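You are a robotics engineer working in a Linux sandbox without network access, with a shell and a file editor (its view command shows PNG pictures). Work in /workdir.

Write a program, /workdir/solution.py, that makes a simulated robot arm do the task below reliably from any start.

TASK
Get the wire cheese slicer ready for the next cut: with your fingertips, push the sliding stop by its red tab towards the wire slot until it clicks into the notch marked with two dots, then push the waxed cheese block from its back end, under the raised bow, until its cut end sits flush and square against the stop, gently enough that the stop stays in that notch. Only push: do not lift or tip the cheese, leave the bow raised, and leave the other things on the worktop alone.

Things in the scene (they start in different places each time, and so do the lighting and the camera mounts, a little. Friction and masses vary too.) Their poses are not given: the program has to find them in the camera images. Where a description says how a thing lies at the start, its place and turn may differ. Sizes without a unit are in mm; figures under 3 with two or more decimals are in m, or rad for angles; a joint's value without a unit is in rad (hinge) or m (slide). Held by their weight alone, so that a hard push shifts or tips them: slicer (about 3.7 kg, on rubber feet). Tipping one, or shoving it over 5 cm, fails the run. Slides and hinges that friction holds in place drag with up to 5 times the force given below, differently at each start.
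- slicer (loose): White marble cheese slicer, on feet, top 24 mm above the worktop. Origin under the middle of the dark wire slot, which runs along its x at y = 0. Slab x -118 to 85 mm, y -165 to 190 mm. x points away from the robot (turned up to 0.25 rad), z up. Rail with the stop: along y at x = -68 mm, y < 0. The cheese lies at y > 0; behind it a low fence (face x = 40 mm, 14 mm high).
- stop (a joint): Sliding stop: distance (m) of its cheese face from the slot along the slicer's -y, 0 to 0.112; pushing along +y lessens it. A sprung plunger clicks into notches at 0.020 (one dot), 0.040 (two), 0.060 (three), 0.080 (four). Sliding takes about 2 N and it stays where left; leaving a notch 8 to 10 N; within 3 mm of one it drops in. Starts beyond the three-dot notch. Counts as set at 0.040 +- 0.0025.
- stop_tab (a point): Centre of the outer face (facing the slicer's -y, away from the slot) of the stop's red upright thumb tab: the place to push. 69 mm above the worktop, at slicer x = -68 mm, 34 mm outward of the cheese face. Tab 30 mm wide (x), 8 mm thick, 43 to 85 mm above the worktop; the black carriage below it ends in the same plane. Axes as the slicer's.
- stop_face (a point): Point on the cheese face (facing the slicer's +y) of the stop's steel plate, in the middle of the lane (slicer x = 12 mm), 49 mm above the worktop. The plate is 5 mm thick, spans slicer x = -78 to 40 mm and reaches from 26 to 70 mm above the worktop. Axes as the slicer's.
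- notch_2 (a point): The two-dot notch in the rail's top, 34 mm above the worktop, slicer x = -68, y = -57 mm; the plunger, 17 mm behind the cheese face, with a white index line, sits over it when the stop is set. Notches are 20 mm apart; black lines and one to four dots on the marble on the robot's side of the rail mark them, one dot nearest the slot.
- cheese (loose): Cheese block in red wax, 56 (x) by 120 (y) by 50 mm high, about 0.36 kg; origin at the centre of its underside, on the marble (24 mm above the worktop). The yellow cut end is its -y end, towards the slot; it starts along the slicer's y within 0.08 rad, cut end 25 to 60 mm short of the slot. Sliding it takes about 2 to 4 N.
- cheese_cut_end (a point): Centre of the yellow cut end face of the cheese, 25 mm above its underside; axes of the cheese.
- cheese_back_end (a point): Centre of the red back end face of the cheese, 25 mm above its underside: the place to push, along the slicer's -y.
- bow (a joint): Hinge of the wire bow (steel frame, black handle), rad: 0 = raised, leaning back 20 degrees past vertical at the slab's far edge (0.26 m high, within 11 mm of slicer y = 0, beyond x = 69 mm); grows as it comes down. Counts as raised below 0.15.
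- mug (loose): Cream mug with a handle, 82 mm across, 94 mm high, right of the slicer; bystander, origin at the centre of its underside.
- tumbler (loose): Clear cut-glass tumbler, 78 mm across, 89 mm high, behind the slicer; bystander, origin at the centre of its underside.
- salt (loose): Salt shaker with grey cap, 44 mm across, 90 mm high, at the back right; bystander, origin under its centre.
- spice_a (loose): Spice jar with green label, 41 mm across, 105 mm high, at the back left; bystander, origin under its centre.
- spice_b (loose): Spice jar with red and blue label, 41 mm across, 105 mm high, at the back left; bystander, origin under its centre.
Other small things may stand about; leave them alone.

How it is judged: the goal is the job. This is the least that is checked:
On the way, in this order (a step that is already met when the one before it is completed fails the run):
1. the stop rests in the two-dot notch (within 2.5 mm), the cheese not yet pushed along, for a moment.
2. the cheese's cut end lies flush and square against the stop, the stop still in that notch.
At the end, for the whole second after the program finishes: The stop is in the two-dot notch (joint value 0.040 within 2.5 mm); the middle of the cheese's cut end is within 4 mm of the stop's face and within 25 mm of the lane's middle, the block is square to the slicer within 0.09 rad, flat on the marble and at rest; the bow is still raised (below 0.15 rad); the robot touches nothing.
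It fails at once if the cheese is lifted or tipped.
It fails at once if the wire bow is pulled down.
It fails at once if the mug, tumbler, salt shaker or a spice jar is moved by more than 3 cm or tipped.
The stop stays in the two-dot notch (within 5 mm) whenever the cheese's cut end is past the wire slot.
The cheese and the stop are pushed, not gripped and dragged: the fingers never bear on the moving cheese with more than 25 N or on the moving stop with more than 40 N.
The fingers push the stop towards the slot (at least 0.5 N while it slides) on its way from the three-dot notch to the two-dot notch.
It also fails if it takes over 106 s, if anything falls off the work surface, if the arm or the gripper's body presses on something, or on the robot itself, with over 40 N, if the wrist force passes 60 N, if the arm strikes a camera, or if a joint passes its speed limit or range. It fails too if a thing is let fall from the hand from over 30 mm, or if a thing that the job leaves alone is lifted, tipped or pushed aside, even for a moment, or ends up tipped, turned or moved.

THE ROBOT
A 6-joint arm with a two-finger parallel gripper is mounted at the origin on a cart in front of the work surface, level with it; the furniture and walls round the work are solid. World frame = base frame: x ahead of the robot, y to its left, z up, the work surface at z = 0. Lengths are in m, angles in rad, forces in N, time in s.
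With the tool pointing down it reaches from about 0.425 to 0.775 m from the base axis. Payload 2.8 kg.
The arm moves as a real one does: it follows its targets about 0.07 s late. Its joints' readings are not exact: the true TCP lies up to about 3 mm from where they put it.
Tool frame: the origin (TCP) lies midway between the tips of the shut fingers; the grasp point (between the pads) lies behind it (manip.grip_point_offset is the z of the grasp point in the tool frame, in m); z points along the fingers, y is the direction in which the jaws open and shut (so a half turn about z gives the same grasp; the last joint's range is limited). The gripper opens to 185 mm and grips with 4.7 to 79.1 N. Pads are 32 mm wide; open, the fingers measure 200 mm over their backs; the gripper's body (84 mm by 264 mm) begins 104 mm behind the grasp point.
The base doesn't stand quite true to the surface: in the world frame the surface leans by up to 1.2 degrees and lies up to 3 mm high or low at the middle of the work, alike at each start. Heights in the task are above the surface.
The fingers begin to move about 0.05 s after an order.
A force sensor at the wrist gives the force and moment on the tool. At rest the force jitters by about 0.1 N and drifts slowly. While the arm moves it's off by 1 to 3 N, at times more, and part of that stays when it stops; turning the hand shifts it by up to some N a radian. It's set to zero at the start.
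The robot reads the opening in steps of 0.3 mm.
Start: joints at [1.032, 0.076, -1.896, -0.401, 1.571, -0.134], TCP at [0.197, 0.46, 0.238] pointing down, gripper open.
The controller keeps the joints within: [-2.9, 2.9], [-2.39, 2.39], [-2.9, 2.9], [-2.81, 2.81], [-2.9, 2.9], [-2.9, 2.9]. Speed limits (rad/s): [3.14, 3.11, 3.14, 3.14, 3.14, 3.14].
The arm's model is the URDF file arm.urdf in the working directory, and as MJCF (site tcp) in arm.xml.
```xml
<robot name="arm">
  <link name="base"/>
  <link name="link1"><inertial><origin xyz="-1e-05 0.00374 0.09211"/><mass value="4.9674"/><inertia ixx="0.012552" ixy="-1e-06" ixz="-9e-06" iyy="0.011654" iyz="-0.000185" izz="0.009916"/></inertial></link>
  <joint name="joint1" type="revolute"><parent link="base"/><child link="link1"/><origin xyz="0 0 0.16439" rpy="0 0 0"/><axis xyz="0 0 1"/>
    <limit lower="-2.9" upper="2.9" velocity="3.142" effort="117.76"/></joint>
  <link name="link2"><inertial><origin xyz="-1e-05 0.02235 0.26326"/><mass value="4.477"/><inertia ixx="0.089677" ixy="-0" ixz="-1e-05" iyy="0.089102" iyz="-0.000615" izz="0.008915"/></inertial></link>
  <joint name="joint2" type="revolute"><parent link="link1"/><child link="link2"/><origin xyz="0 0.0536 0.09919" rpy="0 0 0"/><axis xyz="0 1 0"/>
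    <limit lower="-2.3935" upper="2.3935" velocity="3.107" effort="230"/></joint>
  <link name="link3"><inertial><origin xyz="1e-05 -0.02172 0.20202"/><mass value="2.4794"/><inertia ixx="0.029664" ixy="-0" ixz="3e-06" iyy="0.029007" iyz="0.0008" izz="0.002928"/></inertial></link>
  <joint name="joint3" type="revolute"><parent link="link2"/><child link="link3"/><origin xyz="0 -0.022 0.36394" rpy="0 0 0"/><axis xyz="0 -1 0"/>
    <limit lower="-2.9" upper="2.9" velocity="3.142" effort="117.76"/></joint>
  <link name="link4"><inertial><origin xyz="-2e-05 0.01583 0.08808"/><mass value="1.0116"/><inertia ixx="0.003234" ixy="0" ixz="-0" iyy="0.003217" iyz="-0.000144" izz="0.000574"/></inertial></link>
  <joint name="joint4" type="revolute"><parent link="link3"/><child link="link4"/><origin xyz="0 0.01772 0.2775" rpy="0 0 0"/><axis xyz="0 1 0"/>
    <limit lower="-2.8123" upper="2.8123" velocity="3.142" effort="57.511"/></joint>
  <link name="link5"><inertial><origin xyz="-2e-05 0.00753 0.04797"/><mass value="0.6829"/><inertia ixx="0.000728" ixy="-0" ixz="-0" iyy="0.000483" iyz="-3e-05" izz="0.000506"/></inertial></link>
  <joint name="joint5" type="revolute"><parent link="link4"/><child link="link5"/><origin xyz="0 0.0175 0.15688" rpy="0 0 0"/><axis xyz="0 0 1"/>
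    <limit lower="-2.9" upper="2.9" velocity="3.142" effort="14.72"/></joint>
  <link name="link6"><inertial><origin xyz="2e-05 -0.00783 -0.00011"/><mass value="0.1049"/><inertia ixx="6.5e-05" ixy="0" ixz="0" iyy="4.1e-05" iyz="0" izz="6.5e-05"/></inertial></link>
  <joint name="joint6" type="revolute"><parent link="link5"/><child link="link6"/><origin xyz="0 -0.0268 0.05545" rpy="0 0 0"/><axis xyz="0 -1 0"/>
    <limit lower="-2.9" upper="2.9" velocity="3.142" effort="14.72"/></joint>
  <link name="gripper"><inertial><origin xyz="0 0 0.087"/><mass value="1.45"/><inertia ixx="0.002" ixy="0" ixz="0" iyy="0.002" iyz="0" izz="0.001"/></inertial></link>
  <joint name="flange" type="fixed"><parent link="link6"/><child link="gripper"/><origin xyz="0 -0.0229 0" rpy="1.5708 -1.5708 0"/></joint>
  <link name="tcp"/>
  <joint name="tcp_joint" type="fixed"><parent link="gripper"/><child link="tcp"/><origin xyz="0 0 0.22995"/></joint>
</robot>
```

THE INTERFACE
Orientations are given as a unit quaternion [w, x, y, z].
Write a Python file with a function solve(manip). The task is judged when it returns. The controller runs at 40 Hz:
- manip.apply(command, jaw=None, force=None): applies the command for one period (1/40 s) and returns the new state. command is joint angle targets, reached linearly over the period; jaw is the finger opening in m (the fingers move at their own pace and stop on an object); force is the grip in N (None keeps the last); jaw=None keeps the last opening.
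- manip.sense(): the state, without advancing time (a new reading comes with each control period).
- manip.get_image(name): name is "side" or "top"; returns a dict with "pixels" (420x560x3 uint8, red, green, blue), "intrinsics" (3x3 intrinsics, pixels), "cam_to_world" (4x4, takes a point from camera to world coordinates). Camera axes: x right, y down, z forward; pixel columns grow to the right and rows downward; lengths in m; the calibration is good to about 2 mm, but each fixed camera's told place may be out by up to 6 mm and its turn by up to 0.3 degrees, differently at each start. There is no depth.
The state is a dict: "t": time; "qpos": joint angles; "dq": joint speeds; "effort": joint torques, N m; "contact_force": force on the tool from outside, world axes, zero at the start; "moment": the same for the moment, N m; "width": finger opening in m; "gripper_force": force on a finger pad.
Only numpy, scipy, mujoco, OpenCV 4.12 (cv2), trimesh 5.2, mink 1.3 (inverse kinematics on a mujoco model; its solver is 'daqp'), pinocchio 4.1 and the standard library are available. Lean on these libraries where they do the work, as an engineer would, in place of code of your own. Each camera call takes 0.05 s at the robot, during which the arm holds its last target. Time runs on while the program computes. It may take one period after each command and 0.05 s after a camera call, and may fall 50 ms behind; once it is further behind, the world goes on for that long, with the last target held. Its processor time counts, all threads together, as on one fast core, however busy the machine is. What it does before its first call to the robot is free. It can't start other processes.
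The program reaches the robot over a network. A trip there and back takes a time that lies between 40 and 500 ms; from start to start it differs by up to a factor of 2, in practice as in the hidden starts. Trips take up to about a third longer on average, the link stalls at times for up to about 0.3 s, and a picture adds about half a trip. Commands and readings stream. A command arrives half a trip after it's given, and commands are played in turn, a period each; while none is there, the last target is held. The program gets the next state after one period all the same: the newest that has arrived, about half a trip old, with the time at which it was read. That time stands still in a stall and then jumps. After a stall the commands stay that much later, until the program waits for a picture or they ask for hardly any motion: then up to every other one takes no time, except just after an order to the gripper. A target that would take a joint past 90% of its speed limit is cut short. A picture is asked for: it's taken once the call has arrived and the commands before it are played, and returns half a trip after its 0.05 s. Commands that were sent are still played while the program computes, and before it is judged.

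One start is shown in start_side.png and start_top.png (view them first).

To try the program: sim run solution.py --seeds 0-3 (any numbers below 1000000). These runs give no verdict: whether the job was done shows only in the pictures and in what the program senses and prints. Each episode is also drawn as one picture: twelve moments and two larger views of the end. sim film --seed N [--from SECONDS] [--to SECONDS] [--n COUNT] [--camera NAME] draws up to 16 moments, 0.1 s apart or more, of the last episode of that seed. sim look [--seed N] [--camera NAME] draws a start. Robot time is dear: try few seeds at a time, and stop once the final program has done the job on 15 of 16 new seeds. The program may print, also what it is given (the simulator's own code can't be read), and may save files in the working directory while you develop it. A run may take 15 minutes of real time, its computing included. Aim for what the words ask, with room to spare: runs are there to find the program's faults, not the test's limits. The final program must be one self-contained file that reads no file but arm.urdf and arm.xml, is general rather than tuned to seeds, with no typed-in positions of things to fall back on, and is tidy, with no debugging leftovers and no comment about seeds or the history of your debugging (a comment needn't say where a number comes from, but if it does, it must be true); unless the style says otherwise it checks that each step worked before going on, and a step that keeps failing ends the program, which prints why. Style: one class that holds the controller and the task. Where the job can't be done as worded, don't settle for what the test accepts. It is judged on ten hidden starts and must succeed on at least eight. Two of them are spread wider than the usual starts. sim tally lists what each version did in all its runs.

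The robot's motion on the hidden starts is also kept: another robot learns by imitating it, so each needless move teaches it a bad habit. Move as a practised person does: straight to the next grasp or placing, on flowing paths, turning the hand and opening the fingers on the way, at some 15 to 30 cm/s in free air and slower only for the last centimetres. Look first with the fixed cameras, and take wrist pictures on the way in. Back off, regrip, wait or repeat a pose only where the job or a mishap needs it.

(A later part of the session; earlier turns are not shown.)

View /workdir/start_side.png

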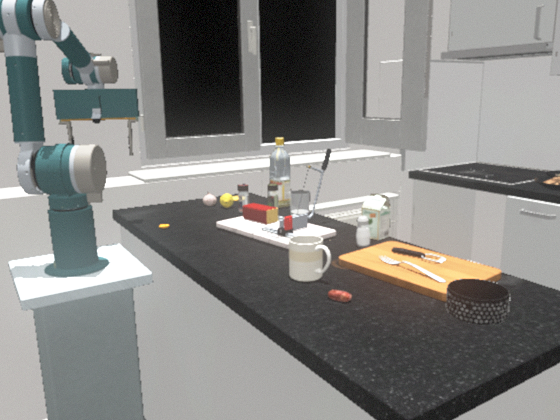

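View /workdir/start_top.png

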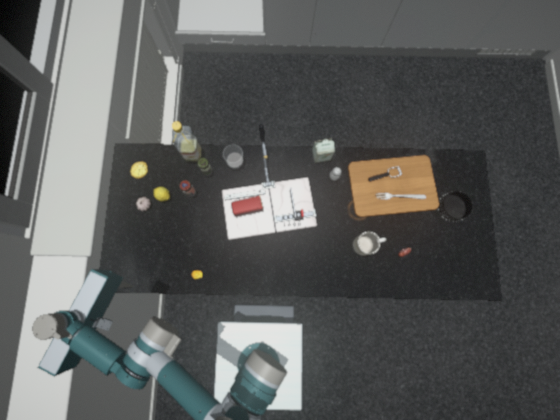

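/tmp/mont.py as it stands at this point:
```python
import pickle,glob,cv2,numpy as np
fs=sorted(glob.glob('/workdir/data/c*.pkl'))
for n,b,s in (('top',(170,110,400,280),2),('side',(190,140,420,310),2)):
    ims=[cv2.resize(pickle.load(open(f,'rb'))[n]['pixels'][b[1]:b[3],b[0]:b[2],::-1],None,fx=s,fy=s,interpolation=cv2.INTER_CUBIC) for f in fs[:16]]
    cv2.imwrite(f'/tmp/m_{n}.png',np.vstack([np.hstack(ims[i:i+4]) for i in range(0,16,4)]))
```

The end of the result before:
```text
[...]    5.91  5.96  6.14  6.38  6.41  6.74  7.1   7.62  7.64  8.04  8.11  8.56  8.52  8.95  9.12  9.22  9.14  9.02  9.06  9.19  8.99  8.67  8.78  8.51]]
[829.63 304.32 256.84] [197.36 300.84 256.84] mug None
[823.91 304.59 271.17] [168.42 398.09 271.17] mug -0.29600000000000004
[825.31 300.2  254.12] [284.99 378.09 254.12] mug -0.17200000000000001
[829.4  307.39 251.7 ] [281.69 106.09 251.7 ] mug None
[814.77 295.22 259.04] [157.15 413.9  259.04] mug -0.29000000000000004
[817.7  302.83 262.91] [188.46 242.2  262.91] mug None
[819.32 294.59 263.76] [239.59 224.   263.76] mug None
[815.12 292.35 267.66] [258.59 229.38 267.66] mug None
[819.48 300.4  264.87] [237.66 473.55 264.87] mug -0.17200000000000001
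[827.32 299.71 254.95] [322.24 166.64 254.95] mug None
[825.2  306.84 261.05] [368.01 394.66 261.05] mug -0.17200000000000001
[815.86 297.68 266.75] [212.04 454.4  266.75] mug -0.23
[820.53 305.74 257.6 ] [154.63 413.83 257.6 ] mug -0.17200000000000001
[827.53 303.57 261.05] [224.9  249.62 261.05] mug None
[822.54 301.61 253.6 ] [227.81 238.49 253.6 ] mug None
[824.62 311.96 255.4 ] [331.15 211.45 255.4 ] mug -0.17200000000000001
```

```bash
cd /workdir; cat > solution.py <<'E'
"""Set the cheese slicer's stop to the two-dot notch and push the cheese up to it.

The fixed cameras place the slicer to a few millimetres. The shut fingers then push the
stop, and the notches felt on the way place the slicer along its rail to a fraction of a
millimetre, so both pushes can slow to a creep just before they meet their resistance.

Poses are (x, y, yaw). Unless named otherwise, points are in the slicer's frame.
"""
import itertools

import cv2
import mink
import mujoco
import numpy as np
from scipy.ndimage import map_coordinates
from scipy.optimize import least_squares
from scipy.special import ndtr

# The slicer and the cheese (m).
SLAB_X, SLAB_Y, MARBLE_Z = (-0.118, 0.085), (-0.165, 0.190), 0.024
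RAIL_X = -0.068
TAB_OUT, TAB_WIDTH, TAB_THICKNESS, TAB_Z = 0.034, 0.030, 0.008, (0.043, 0.085)
NOTCHES, TWO_DOTS = (0.020, 0.040, 0.060, 0.080), 0.040
NOTCH_FORCE, NOTCH_REACH, NOTCH_WALL = 6.5, 0.0055, 0.0007  # shape of a notch as felt (N, m, m)
CHEESE_WIDTH, CHEESE_LENGTH, CHEESE_HEIGHT = 0.056, 0.120, 0.050
LANE_X = 0.006  # where the cheese is steered: in the lane, just clear of the fence

# The hand and its motion (m, s, N).
DT = 1 / 40
FINGER = 0.0097  # from the TCP to the back of a shut finger
TAB_PUSH_Z, CHEESE_PUSH_Z, CLEAR_Z = 0.055, 0.040, 0.125
FREE_SPEED, FREE_ACCEL = 0.28, 0.6
STOP_SPEED, CHEESE_SPEED, CREEP_SPEED, PUSH_ACCEL = 0.03, 0.05, 0.002, 0.06
TOUCH_FORCE, BUMP_FORCE, JAM_FORCE = 2.5, 15.0, 30.0
ATTEMPTS = 3

# Corner numbers of a box's faces, anticlockwise seen from outside.
FACES = {"-x": (0, 1, 3, 2), "+x": (4, 6, 7, 5), "-y": (0, 4, 5, 1), "+y": (2, 3, 7, 6),
         "+z": (1, 5, 7, 3)}
# How red each face looks; the cheese's -y face is the yellow cut end.
CHEESE_SHADES = {"+z": 1.0, "-x": 0.35, "+x": 0.35, "+y": 0.35}
TAB_SHADES = {**CHEESE_SHADES, "-y": 0.35}
RED_LEVEL = 20


def from_frame(pose, points):
    c, s = np.cos(pose[2]), np.sin(pose[2])
    return np.asarray(points, float) @ [[c, s, 0], [-s, c, 0], [0, 0, 1]] + [pose[0], pose[1], 0]


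def to_frame(pose, points):
    return from_frame((0, 0, -pose[2]), np.asarray(points, float) - [pose[0], pose[1], 0])


def cheese_corners(pose):
    return from_frame(pose, list(itertools.product(
        (-CHEESE_WIDTH / 2, CHEESE_WIDTH / 2), (-CHEESE_LENGTH / 2, CHEESE_LENGTH / 2),
        (MARBLE_Z, MARBLE_Z + CHEESE_HEIGHT))))


def tab_corners(stop, x=RAIL_X):
    outer = -stop - TAB_OUT
    return np.array(list(itertools.product(
        (x - TAB_WIDTH / 2, x + TAB_WIDTH / 2), (outer, outer + TAB_THICKNESS), TAB_Z)))


def project(view, points):
    """Pixel coordinates of world points."""
    camera = view["cam_to_world"]
    p = (points - camera[:3, 3]) @ camera[:3, :3] @ view["intrinsics"].T
    return p[..., :2] / p[..., 2:]


def back_project(view, pixels, z):
    """World points at height z seen at the given pixels."""
    camera = view["cam_to_world"]
    rays = np.c_[pixels, np.ones(len(pixels))] @ (camera[:3, :3] @ np.linalg.inv(view["intrinsics"])).T
    return camera[:3, 3] + rays * (z - camera[2, 3]) / rays[:, 2:]


def sample(view, image, points):
    uv = project(view, points)
    return map_coordinates(image, [uv[..., 1], uv[..., 0]], order=1, mode="nearest")


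def pixels_around(view, points, margin):
    """Grid (rows, columns, 2) of the pixel coordinates round some world points."""
    uv = project(view, points)
    low, high = np.int32(uv.min(0) - margin), np.int32(uv.max(0) + margin + 1)
    return np.dstack(np.meshgrid(np.arange(low[0], high[0]), np.arange(low[1], high[1])))


def paint_box(view, pixels, corners, shades, blur=0.8):
    """What the camera would see of a box with the given shade on each face."""
    uv = project(view, corners)
    image = np.zeros(pixels.shape[:-1])
    for face, shade in shades.items():
        quad = uv[list(FACES[face])]
        edges = np.roll(quad, -1, axis=0) - quad
        inward = edges[:, ::-1] * [1, -1] / np.linalg.norm(edges, axis=1, keepdims=True)
        if (quad.mean(0) - quad[0]) @ inward[0] > 0:
            inside = ndtr((pixels @ inward.T - (quad * inward).sum(1)) / blur)
            image += shade * np.clip(inside[..., :2] + inside[..., 2:] - 1, 0, 1).prod(-1)
    return image


def rounded_path(points, blends):
    """Closely spaced points along a polyline, each corner cut from `blend` before to after it."""
    u = np.linspace(0, 1, 60, endpoint=False)[:, None]
    parts, here = [], points[0]
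    for corner, after, blend in zip(points[1:], points[2:], blends):
        enter, leave = (corner + (p - corner) * min(0.95, blend / np.linalg.norm(p - corner))
                        for p in (here, after))
        parts += [here + u * (enter - here),
                  (1 - u) ** 2 * enter + 2 * u * (1 - u) * corner + u ** 2 * leave]
        here = leave
    return np.vstack(parts + [here + u * (points[-1] - here), points[-1]])


def path_times(path, end_speed):
    """Times along a path that starts from rest, within the speed and acceleration limits."""
    steps = np.diff(path, axis=0)
    lengths = np.linalg.norm(steps, axis=1)
    turns = np.linalg.norm(np.diff(steps / lengths[:, None], axis=0), axis=1)
    curvature = np.maximum(2 * turns / (lengths[1:] + lengths[:-1]), 1e-6)
    limit = np.r_[0, np.minimum(FREE_SPEED ** 2, FREE_ACCEL / curvature), end_speed ** 2]
    gain = 2 * FREE_ACCEL * np.r_[0, np.cumsum(lengths)]
    speeding_up = np.minimum.accumulate(limit - gain) + gain
    slowing_down = np.minimum.accumulate((limit + gain)[::-1])[::-1] - gain
    speed = np.sqrt(np.maximum(np.minimum(speeding_up, slowing_down), 0))
    return np.r_[0, np.cumsum(2 * lengths / (speed[1:] + speed[:-1]))]


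class SlicerTask:
    """The arm's controller and the job. A step that goes wrong raises RuntimeError."""

    def __init__(self, manip):
        self.manip = manip
        model = mujoco.MjModel.from_xml_path("arm.xml")
        self.commanded, self.measured = mink.Configuration(model), mink.Configuration(model)
        self.tcp_task = mink.FrameTask("tcp", "site", position_cost=1.0, orientation_cost=1.0)
        self.state = manip.sense()
        self.commanded.update(self.state["qpos"])
        tcp = self.commanded.get_transform_frame_to_world("tcp", "site")
        self.target, self.yaw = tcp.translation(), tcp.rotation().compute_yaw_radians()
        self.top = None  # the latest picture from above
        self.seen_slab = None  # the slicer's pose according to the top camera
        self.slab = None  # the slicer's pose according to all that is known
        self.clues = []  # (direction, offset from seen_slab along it, standard deviation)
        self.stop = self.cheese = None

    # The job

    def run(self):
        try:
            self.survey()
            for _ in range(ATTEMPTS):
                self.attempt()
                fault = self.inspect()
                if fault is None:
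                    print("Done: the cheese rests against the stop in the two-dot notch.")
                    return
                print(f"Not ready yet: {fault}.")
            print(f"Giving up after {ATTEMPTS} attempts: {fault}.")
        except RuntimeError as error:
            print(f"Giving up: {error}.")

    def survey(self):
        self.top, side = self.take_picture("top"), self.take_picture("side")
        self.seen_slab = self.fit_slab(self.find_slab())
        self.locate_parts()
        self.add_clue((1, 0), 0.0, 0.004)
        self.add_clue((0, 1), 0.0, 0.004)
        self.compare_side_view(side)

    def attempt(self):
        if self.stop < TWO_DOTS - 0.003:
            raise RuntimeError("the stop is past the two-dot notch, and its tab only pushes it further")
        try:
            if self.stop > TWO_DOTS + 0.0025:
                self.set_stop()
            self.feed_cheese()
        except RuntimeError as error:
            print(f"Step broken off: {error}.")
        self.withdraw()

    def set_stop(self):
        """Push the tab until the stop has dropped into the two-dot notch and resists."""
        touch = -self.stop - TAB_OUT - FINGER
        spare = touch - FINGER - self.free_space_end()
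        y = touch - np.clip(spare / 2, 0.009, 0.018)
        here, above = self.tip(), np.array([RAIL_X, y, CLEAR_Z + 0.02])
        self.travel([self.swing_point(here, above), above, [RAIL_X, y, TAB_PUSH_Z],
                     [RAIL_X, y + 0.009, TAB_PUSH_Z]], (0.3, 0.06, 0.012), STOP_SPEED)
        seat = self.push((0, 1, 0), STOP_SPEED, self.notch_tracker(), JAM_FORCE)
        rail = from_frame((0, 0, self.slab[2]), (0, 1, 0))[:2]
        offset = rail @ (self.slab - self.seen_slab)[:2] + seat + TWO_DOTS + TAB_OUT + FINGER
        self.add_clue(rail, offset, 0.0002)
        self.stop = TWO_DOTS

    def feed_cheese(self):
        """Push the cheese's back end, steering it into the lane, until it meets the stop."""
        back = from_frame(self.cheese, (0, CHEESE_LENGTH / 2, CHEESE_PUSH_Z))
        flush = -TWO_DOTS + CHEESE_LENGTH + FINGER
        slant = np.clip((LANE_X - back[0]) / max(back[1] + FINGER - flush, 0.05), -0.12, 0.12)
        heading = np.array([slant, -1, 0])
        # The fingers sit off-centre so that the slanting push passes near the block's middle.
        start = back + [-slant * CHEESE_LENGTH / 4, FINGER, 0] - 0.009 * heading
        self.travel([*self.way_up(), [*start[:2], CLEAR_Z], start, start + 0.006 * heading],
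                    (0.008, 0.035, 0.035, 0.012), CHEESE_SPEED / 2)
        self.push(heading, CHEESE_SPEED, lambda position, load: (-flush, True), BUMP_FORCE)

    def withdraw(self):
        """Take the hand up and away, out of the top camera's view of the cheese and the tab."""
        self.travel([*self.way_up(), [-0.01, 0.22, CLEAR_Z + 0.025]], (0.008, 0.04), 0.0)

    def inspect(self):
        """What is still wrong according to the top camera, or None."""
        self.top = self.take_picture("top")
        self.locate_parts()
        cut_end = from_frame(self.cheese, (0, -CHEESE_LENGTH / 2, 0))
        gap = cut_end[1] + self.stop
        if abs(self.stop - TWO_DOTS) > 0.0025:
            return f"the stop is at {self.stop * 1e3:.1f} mm"
        if gap > 0.0035:
            return f"the cheese is {gap * 1e3:.1f} mm short of the stop"
        if abs(self.cheese[2]) > 0.07:
            return f"the cheese is askew by {self.cheese[2]:.2f} rad"
        return None

    # Motion

    def command(self, target, yaw):
        """One control period with the shut fingers pointing down at a world position."""
        self.tcp_task.set_target(mink.SE3.from_rotation_and_translation(
            mink.SO3.from_rpy_radians(np.pi, 0.0, yaw), target))
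        for _ in range(2):
            step = mink.solve_ik(self.commanded, [self.tcp_task], 1.0, "daqp", damping=1e-6)
            self.commanded.integrate_inplace(step, 1.0)
        self.target, self.yaw = target, yaw
        self.state = self.manip.apply(self.commanded.q.copy(), jaw=0.0, force=40.0)

    def tip(self):
        """Where the fingertips have been told to be."""
        return to_frame(self.slab, self.target)

    def feel(self):
        """Where the fingertips are and the force on them, by the newest reading."""
        self.measured.update(self.state["qpos"])
        position = self.measured.get_transform_frame_to_world("tcp", "site").translation()
        return to_frame(self.slab, position), to_frame((0, 0, self.slab[2]), self.state["contact_force"])

    def swing_point(self, start, end):
        """A corner between two points that keeps the hand from cutting in towards the base."""
        ends = from_frame(self.slab, [start, end])
        middle = ends.mean(0)
        middle[:2] *= np.linalg.norm(ends[:, :2], axis=1).mean() / np.linalg.norm(middle[:2])
        return to_frame(self.slab, middle)

    def way_up(self):
        """Two corners that take the fingers off what they pushed and up to a clear height."""
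        x, y, z = self.tip()
        away = np.sign(y)
        return [[x, y + away * 0.006, z + 0.002], [x, y + away * 0.008, max(CLEAR_Z, z + 0.01)]]

    def travel(self, points, blends, end_speed):
        """Flow through free air past the points, turning the hand square to the slicer."""
        path = rounded_path(np.vstack([self.target, from_frame(self.slab, points)]), blends)
        times = path_times(path, end_speed)
        first_yaw, first_force = self.yaw, np.linalg.norm(self.state["contact_force"])
        for t in np.linspace(0, times[-1], int(np.ceil(times[-1] / DT)) + 1)[1:]:
            u = min(1.0, t / (0.8 * times[-1]))
            self.command(np.array([np.interp(t, times, axis) for axis in path.T]),
                         first_yaw + (self.slab[2] - first_yaw) * u * u * (3 - 2 * u))
            if np.linalg.norm(self.state["contact_force"]) > first_force + BUMP_FORCE:
                raise RuntimeError("the hand bumped into something")

    def push(self, heading, top_speed, expect, force_limit):
        """Push along the rail until a resistance is met; return the position at which it was.

        Positions are counted in the direction of the push. expect(position, load) gives the
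        earliest position at which the resistance may come and whether that is certain. The
        readings lag, so the hand slows to a creep just before that position.
        """
        heading = np.asarray(heading, float)
        sign, speed = heading[1], min(top_speed, STOP_SPEED)
        positions, loads, last_time = [], [], None
        while True:
            if self.state["t"] != last_time:
                last_time = self.state["t"]
                position, force = self.feel()
                positions.append(sign * position[1])
                loads.append(-sign * force[1])
                goal, certain = expect(positions[-1], loads[-1])
                if loads[-1] - loads[0] > force_limit:
                    raise RuntimeError("the push is jammed")
                if certain and positions[-1] > goal - 0.0025:
                    recent = np.array(loads)[np.array(positions) > positions[-1] - 0.004]
                    if np.mean(loads[-2:]) > np.percentile(recent, 15) + TOUCH_FORCE:
                        return positions[-1]
            remaining = goal - 0.001 - sign * self.tip()[1]
            if remaining < -(0.007 if certain else 0.03):
                raise RuntimeError("the push met no resistance where it should have")
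            braking = np.sqrt(2 * PUSH_ACCEL * max(remaining, 0.0))
            speed = max(CREEP_SPEED, min(top_speed, braking, speed + 3 * PUSH_ACCEL * DT))
            self.command(from_frame(self.slab, self.tip() + heading * speed * DT), self.yaw)

    def notch_tracker(self):
        """An `expect` for the stop's push, which matches the force felt to the row of notches.

        Every combination of the slicer's offset along the rail, the stop's starting place and
        its friction is scored by least squares, with the sensor's bias left free.
        """
        offset, start, friction = (grid.ravel() for grid in np.meshgrid(
            np.arange(-0.016, 0.0161, 0.00025), self.stop + np.array([-0.001, 0, 0.001]),
            np.arange(1.5, 11.0, 1.0)))
        seats = offset - TWO_DOTS - TAB_OUT - FINGER
        total, squares = np.zeros_like(offset), (offset / 0.004) ** 2
        used = []

        def expect(position, load):
            if not used or position > used[-1] + 0.0001:
                used.append(position)
                stop = TWO_DOTS + seats - position
                spacing = NOTCHES[1] - NOTCHES[0]
                past = np.clip(np.round(stop / spacing) * spacing, NOTCHES[0], NOTCHES[-1]) - stop
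                spring = np.clip(2 * past / NOTCH_WALL, -1, 1) * np.clip(1 - abs(past) / NOTCH_REACH, 0, 1)
                touching = np.clip((start - stop) / NOTCH_WALL + 0.5, 0, 1)
                error = load - touching * np.maximum(friction + NOTCH_FORCE * spring, 0)
                total[:] += error
                squares[:] += error ** 2
            cost = squares - total ** 2 / len(used)
            plausible = seats[cost < 1.5 * cost.min() + 20]
            certain = np.ptp(plausible) < 0.003
            return (seats[cost.argmin()] if certain else plausible.min()), certain

        return expect

    # Vision

    def take_picture(self, name):
        """A picture with its brightness and redness added, both in linear light."""
        view = dict(self.manip.get_image(name))
        light = (255 * np.linspace(0, 1, 256, dtype=np.float32) ** 2.2)[view["pixels"]]
        red, green, blue = np.moveaxis(light, 2, 0)
        view["bright"] = (red + green + blue) / 3
        view["red"] = np.maximum(red - green - abs(green - blue), 0)
        return view

    def add_clue(self, direction, offset, deviation):
        """Update the slicer's place by weighted least squares over all measurements of it."""
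        self.clues.append(np.r_[direction, offset] / deviation)
        rows = np.array(self.clues)
        self.slab = self.seen_slab + np.r_[np.linalg.lstsq(rows[:, :2], rows[:, 2], rcond=None)[0], 0]

    def find_slab(self):
        """Rough pose of the white patch of the slab's size that has something red on it."""
        white, red = self.top["pixels"].min(axis=2), self.top["red"] > RED_LEVEL
        disc = cv2.getStructuringElement(cv2.MORPH_ELLIPSE, (9, 9))
        for level in (150, 120, 180, 90, 210):
            mask = cv2.morphologyEx(np.uint8((white > level) | red), cv2.MORPH_CLOSE, np.ones((3, 3)))
            outlines = cv2.findContours(mask, cv2.RETR_EXTERNAL, cv2.CHAIN_APPROX_SIMPLE)[0]
            mask = cv2.morphologyEx(cv2.drawContours(mask, outlines, -1, 1, -1), cv2.MORPH_OPEN, disc)
            for outline in cv2.findContours(mask, cv2.RETR_EXTERNAL, cv2.CHAIN_APPROX_SIMPLE)[0]:
                points = back_project(self.top, outline[:, 0], MARBLE_Z)
                centre, size, angle = cv2.minAreaRect(np.float32(points[:, :2]))
                if size[0] > size[1]:
                    size, angle = size[::-1], angle + 90
                if not np.allclose(size, (np.ptp(SLAB_X), np.ptp(SLAB_Y)), atol=0.02):
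                    continue
                if red[cv2.drawContours(np.zeros_like(mask), [outline], 0, 1, -1) > 0].sum() > 100:
                    yaw = np.radians((angle + 90) % 180 - 90)
                    origin = from_frame((*centre, yaw), (-np.mean(SLAB_X), -np.mean(SLAB_Y), 0))
                    return np.r_[origin[:2], yaw]
        raise RuntimeError("the slicer is not to be seen")

    def fit_slab(self, pose):
        """Refine the slab's pose on its four edges, to a fraction of a pixel."""
        extents, across = (SLAB_X, SLAB_Y), np.linspace(-0.012, 0.012, 49)
        sides = [(axis, extents[axis][end], 2 * end - 1) for axis in (0, 1) for end in (0, 1)]
        for _ in range(2):
            edges = []
            for axis, place, outward in sides:
                low, high = extents[1 - axis]
                along = np.arange(low + 0.01, high - 0.01, 0.004)
                points = np.full((len(along), len(across), 3), MARBLE_Z)
                points[..., axis], points[..., 1 - axis] = place + outward * across, along[:, None]
                profile = sample(self.top, self.top["bright"], from_frame(pose, points))
                dark = profile[:, -6:].mean(1)
                contrast = profile[:, :6].mean(1) - dark
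                covered = (profile.mean(1) - dark) / np.maximum(contrast, 1)
                edge = points[:, 0]
                edge[:, axis] += outward * covered * np.ptp(across)
                edges.append(from_frame(pose, edge[contrast > 0.8 * np.median(contrast)]))

            def misfit(v):
                return np.concatenate([to_frame(v, edge)[:, axis] - place - outward * v[3 + axis]
                                       for edge, (axis, place, outward) in zip(edges, sides)])

            pose = least_squares(misfit, [*pose, 0, 0], loss="cauchy", f_scale=0.0007,
                                 x_scale=[1, 1, 8, 1, 1]).x[:3]
        return pose

    def locate_parts(self):
        """Measure the cheese's pose and the stop's setting in the top picture."""
        x, y = self.red_centre("cheese", (-0.045, 0.06), (-0.06, 0.21))
        self.cheese = self.fit_red_box(cheese_corners, (x, y, 0.0), (1, 1, 15), CHEESE_SHADES)
        x, y = self.red_centre("stop's tab", (-0.095, -0.05), (-0.16, -0.03))
        self.stop = self.fit_red_box(lambda v: tab_corners(*v), (-y - TAB_OUT + TAB_THICKNESS / 2, x),
                                     (1, 1), TAB_SHADES)[0]

    def red_centre(self, name, x_range, y_range):
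        """The middle of what is red within a part of the slab."""
        pixels = np.argwhere(self.top["red"] > RED_LEVEL / 2)[:, ::-1]
        points = to_frame(self.seen_slab, back_project(self.top, pixels, MARBLE_Z + CHEESE_HEIGHT))[:, :2]
        low, high = np.transpose([x_range, y_range])
        points = points[((points > low) & (points < high)).all(1)]
        if len(points) < 5:
            raise RuntimeError(f"the {name} is not to be seen")
        return np.median(points, axis=0)

    def fit_red_box(self, corners, guess, scale, shades):
        """The parameters for which the box `corners(parameters)` best explains the red seen."""
        pixels = pixels_around(self.top, from_frame(self.seen_slab, corners(guess)), 5).reshape(-1, 2)
        seen = self.top["red"][pixels[:, 1], pixels[:, 0]]

        def misfit(v):
            model = paint_box(self.top, pixels, from_frame(self.seen_slab, corners(v)), shades)
            return model * (model @ seen) / (model @ model + 1e-9) - seen

        return least_squares(misfit, guess, x_scale=scale, xtol=1e-4, ftol=1e-4, max_nfev=20).x

    def compare_side_view(self, side):
        """Measure the slicer's place a second time, by the red things in the side picture."""
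        reach, zoom = 14, 5
        cheese = from_frame(self.seen_slab, cheese_corners(self.cheese))
        tab = from_frame(self.seen_slab, tab_corners(self.stop))
        pixels = pixels_around(side, np.vstack([cheese, tab]), 3)
        front = paint_box(side, pixels, tab, dict.fromkeys(FACES, 1.0))
        template = paint_box(side, pixels, cheese, CHEESE_SHADES) * (1 - front) + 0.8 * front
        patch = cv2.getRectSubPix(side["red"], tuple(np.add(template.shape[::-1], 2 * reach)),
                                  tuple(pixels.mean((0, 1))))
        scores = cv2.matchTemplate(patch, np.float32(template), cv2.TM_CCOEFF_NORMED)
        _, score, _, best = cv2.minMaxLoc(
            cv2.resize(scores, None, fx=zoom, fy=zoom, interpolation=cv2.INTER_CUBIC))
        if score > 0.7:
            camera = side["cam_to_world"]
            ray = np.vstack([cheese, tab]).mean(0) - camera[:3, 3]
            shift = ((best[0] + 0.5) / zoom - 0.5 - reach) * (ray @ camera[:3, 2]) / side["intrinsics"][0, 0]
            self.add_clue(np.array([ray[1], -ray[0]]) / np.linalg.norm(ray[:2]), shift, 0.004)

    def free_space_end(self):
        """The y at which something, such as the mug, stands in line with the rail beyond the slab."""
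        xs, ys = RAIL_X + np.linspace(-0.025, 0.025, 15), SLAB_Y[0] - np.arange(0.014, 0.07, 0.002)
        points = np.array([[(x, y, MARBLE_Z) for x in xs] for y in ys])
        grey = sample(self.top, self.top["bright"], from_frame(self.seen_slab, points)) ** (1 / 2.2)
        blocked = (grey > np.percentile(grey, 20) + 2.0).sum(axis=1) >= 2
        return ys[blocked.argmax()] if blocked.any() else ys[-1]


def solve(manip):
    SlicerTask(manip).run()
E
cat > /tmp/dbg_tail.py <<'E'


import pickle as _pk
class Dbg(SlicerTask):
    def __init__(s,m):
        super().__init__(m); s.log=[]; s.tag='go'; s.ims=[]; s.ev=[]
    def command(s,t,y):
        super().command(t,y); p,f=s.feel(); s.log.append((s.tag,s.state['t'],s.tip(),p,f,s.state['moment'],s.target))
    def take_picture(s,n):
        v=super().take_picture(n); s.ims.append({k:v[k] for k in('pixels','intrinsics','cam_to_world')}); return v
    def locate_parts(s):
        super().locate_parts(); c=from_frame(s.cheese,(0,-.06,0)); print('seen stop %.1f cheese'%(s.stop*1e3),np.round(s.cheese*1e3,1),'cut x %.1f gap %.1f'%(c[0]*1e3,(c[1]+s.stop)*1e3)); s.ev.append((s.stop,s.cheese))
    def push(s,h,v,e,fl):
        s.tag='push' if h[1]>0 else 'cheese'; g=[0]
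        def e2(p,l):
            g[0]=e(p,l); return g[0]
        t0=s.state['t']
        try: r=super().push(h,v,e2,fl)
        finally: s.tag+='_after'
        print(s.tag,'goal %.1f met %+.2f'%(g[0][0]*1e3,(r-g[0][0])*1e3),'t %.1f-%.1f'%(t0,s.state['t']),'slab',np.round(s.slab,3),np.round((s.slab-s.seen_slab)[:2]*1e3,1)); return r
def solve(m):
    d=Dbg(m)
    try: d.run()
    finally: _pk.dump(dict(log=d.log,ims=d.ims,ev=d.ev,slab=d.slab,seen=d.seen_slab),open('data/r%05.1f_%.0f.pkl'%(d.ev[0][0]*1e3,d.seen_slab[0]*1e3),'wb'))
E
cat > /tmp/off.py <<'E'
import sys; sys.path.insert(0,'/workdir')
from solution import *
import glob,pickle,time
np.set_printoptions(suppress=True,precision=1,linewidth=200)
class M:
    def __init__(s,d): s.d=d
    def sense(s): return dict(qpos=np.array([1.032, 0.076, -1.896, -0.401, 1.571, -0.134]),t=0,contact_force=np.zeros(3))
    def get_image(s,n): return s.d[n]
if __name__=='__main__':
  for f in sorted(glob.glob('data/c*.pkl')):
    k=SlicerTask(M(pickle.load(open(f,'rb')))); t=time.time(); k.survey()
    print(k.seen_slab*1e3,(k.slab-k.seen_slab)*1e3,round(k.stop*1e3,1),k.cheese*1e3,round(k.free_space_end()*1e3),round(time.time()-t,3),round(k.yaw,2))
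E
python /tmp/off.py
```

```text
[ 564.8   60.5 -246.2] [-2.   1.1  0. ] 90.8 [  1.5 116.7  41. ] -235 0.092 1.17
[ 577.6  -50.8 -206.3] [-2.7  1.5  0. ] 80.2 [ -0.5 110.3 -60.7] -235 0.072 1.17
[556.8 -89.7  42.8] [-0.3  0.2  0. ] 97.8 [ -4.5  99.6 -55.9] -235 0.067 1.17
[578.3 141.5 223.6] [ 5.7 -2.9  0. ] 90.0 [ -2.4  99.  -14.1] -235 0.067 1.17
[ 572.9  -75.6 -215.3] [ 2.3 -1.4  0. ] 103.5 [  0.2  97.  -52.5] -235 0.061 1.17
[ 598.3   88.3 -135.3] [-3.6  1.9  0. ] 101.4 [ -2.6 114.9  57.6] -235 0.069 1.17
[566.8  85.2 -59.7] [ 0.6 -0.3  0. ] 95.8 [  3.2 106.3 -24.5] -235 0.067 1.17
[ 532.7   93.1 -111.1] [-1.5  0.7  0. ] 68.5 [ -4.6  96.7 -77.3] -235 0.071 1.17
[ 502.  -123.7 -177.5] [-1.5  0.8  0. ] 84.9 [-1.1 89.  64.8] -235 0.067 1.17
[532.   89.  142.6] [ 2. -1.  0.] 71.4 [  2.1  97.6 -17.2] -235 0.069 1.17
[ 514.2 -134.1  136.1] [-5.4  3.   0. ] 67.7 [  1.1 116.8  70.6] -213 0.069 1.17
[ 503.9  -95.1 -234.8] [ 2.1 -1.1  0. ] 107.0 [ -2.9 117.3 -59.2] -235 0.073 1.17
[ 600.   -76.9 -165. ] [-2.9  1.7  0. ] 105.4 [ -2.   92.1 -67.7] -235 0.069 1.17
[ 574.    83.1 -121.7] [-2.1  1.1  0. ] 106.2 [ -5.  118.1 -90. ] -235 0.062 1.17
[ 546.9  120.5 -227.1] [ 0.9 -0.4  0. ] 86.6 [  0.3  88.8 -33.1] -235 0.06 1.17
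[537.7  43.5 183.8] [ 0.6 -0.3  0. ] 86.5 [ -0.6 103.3  36.5] -235 0.062 1.17
```

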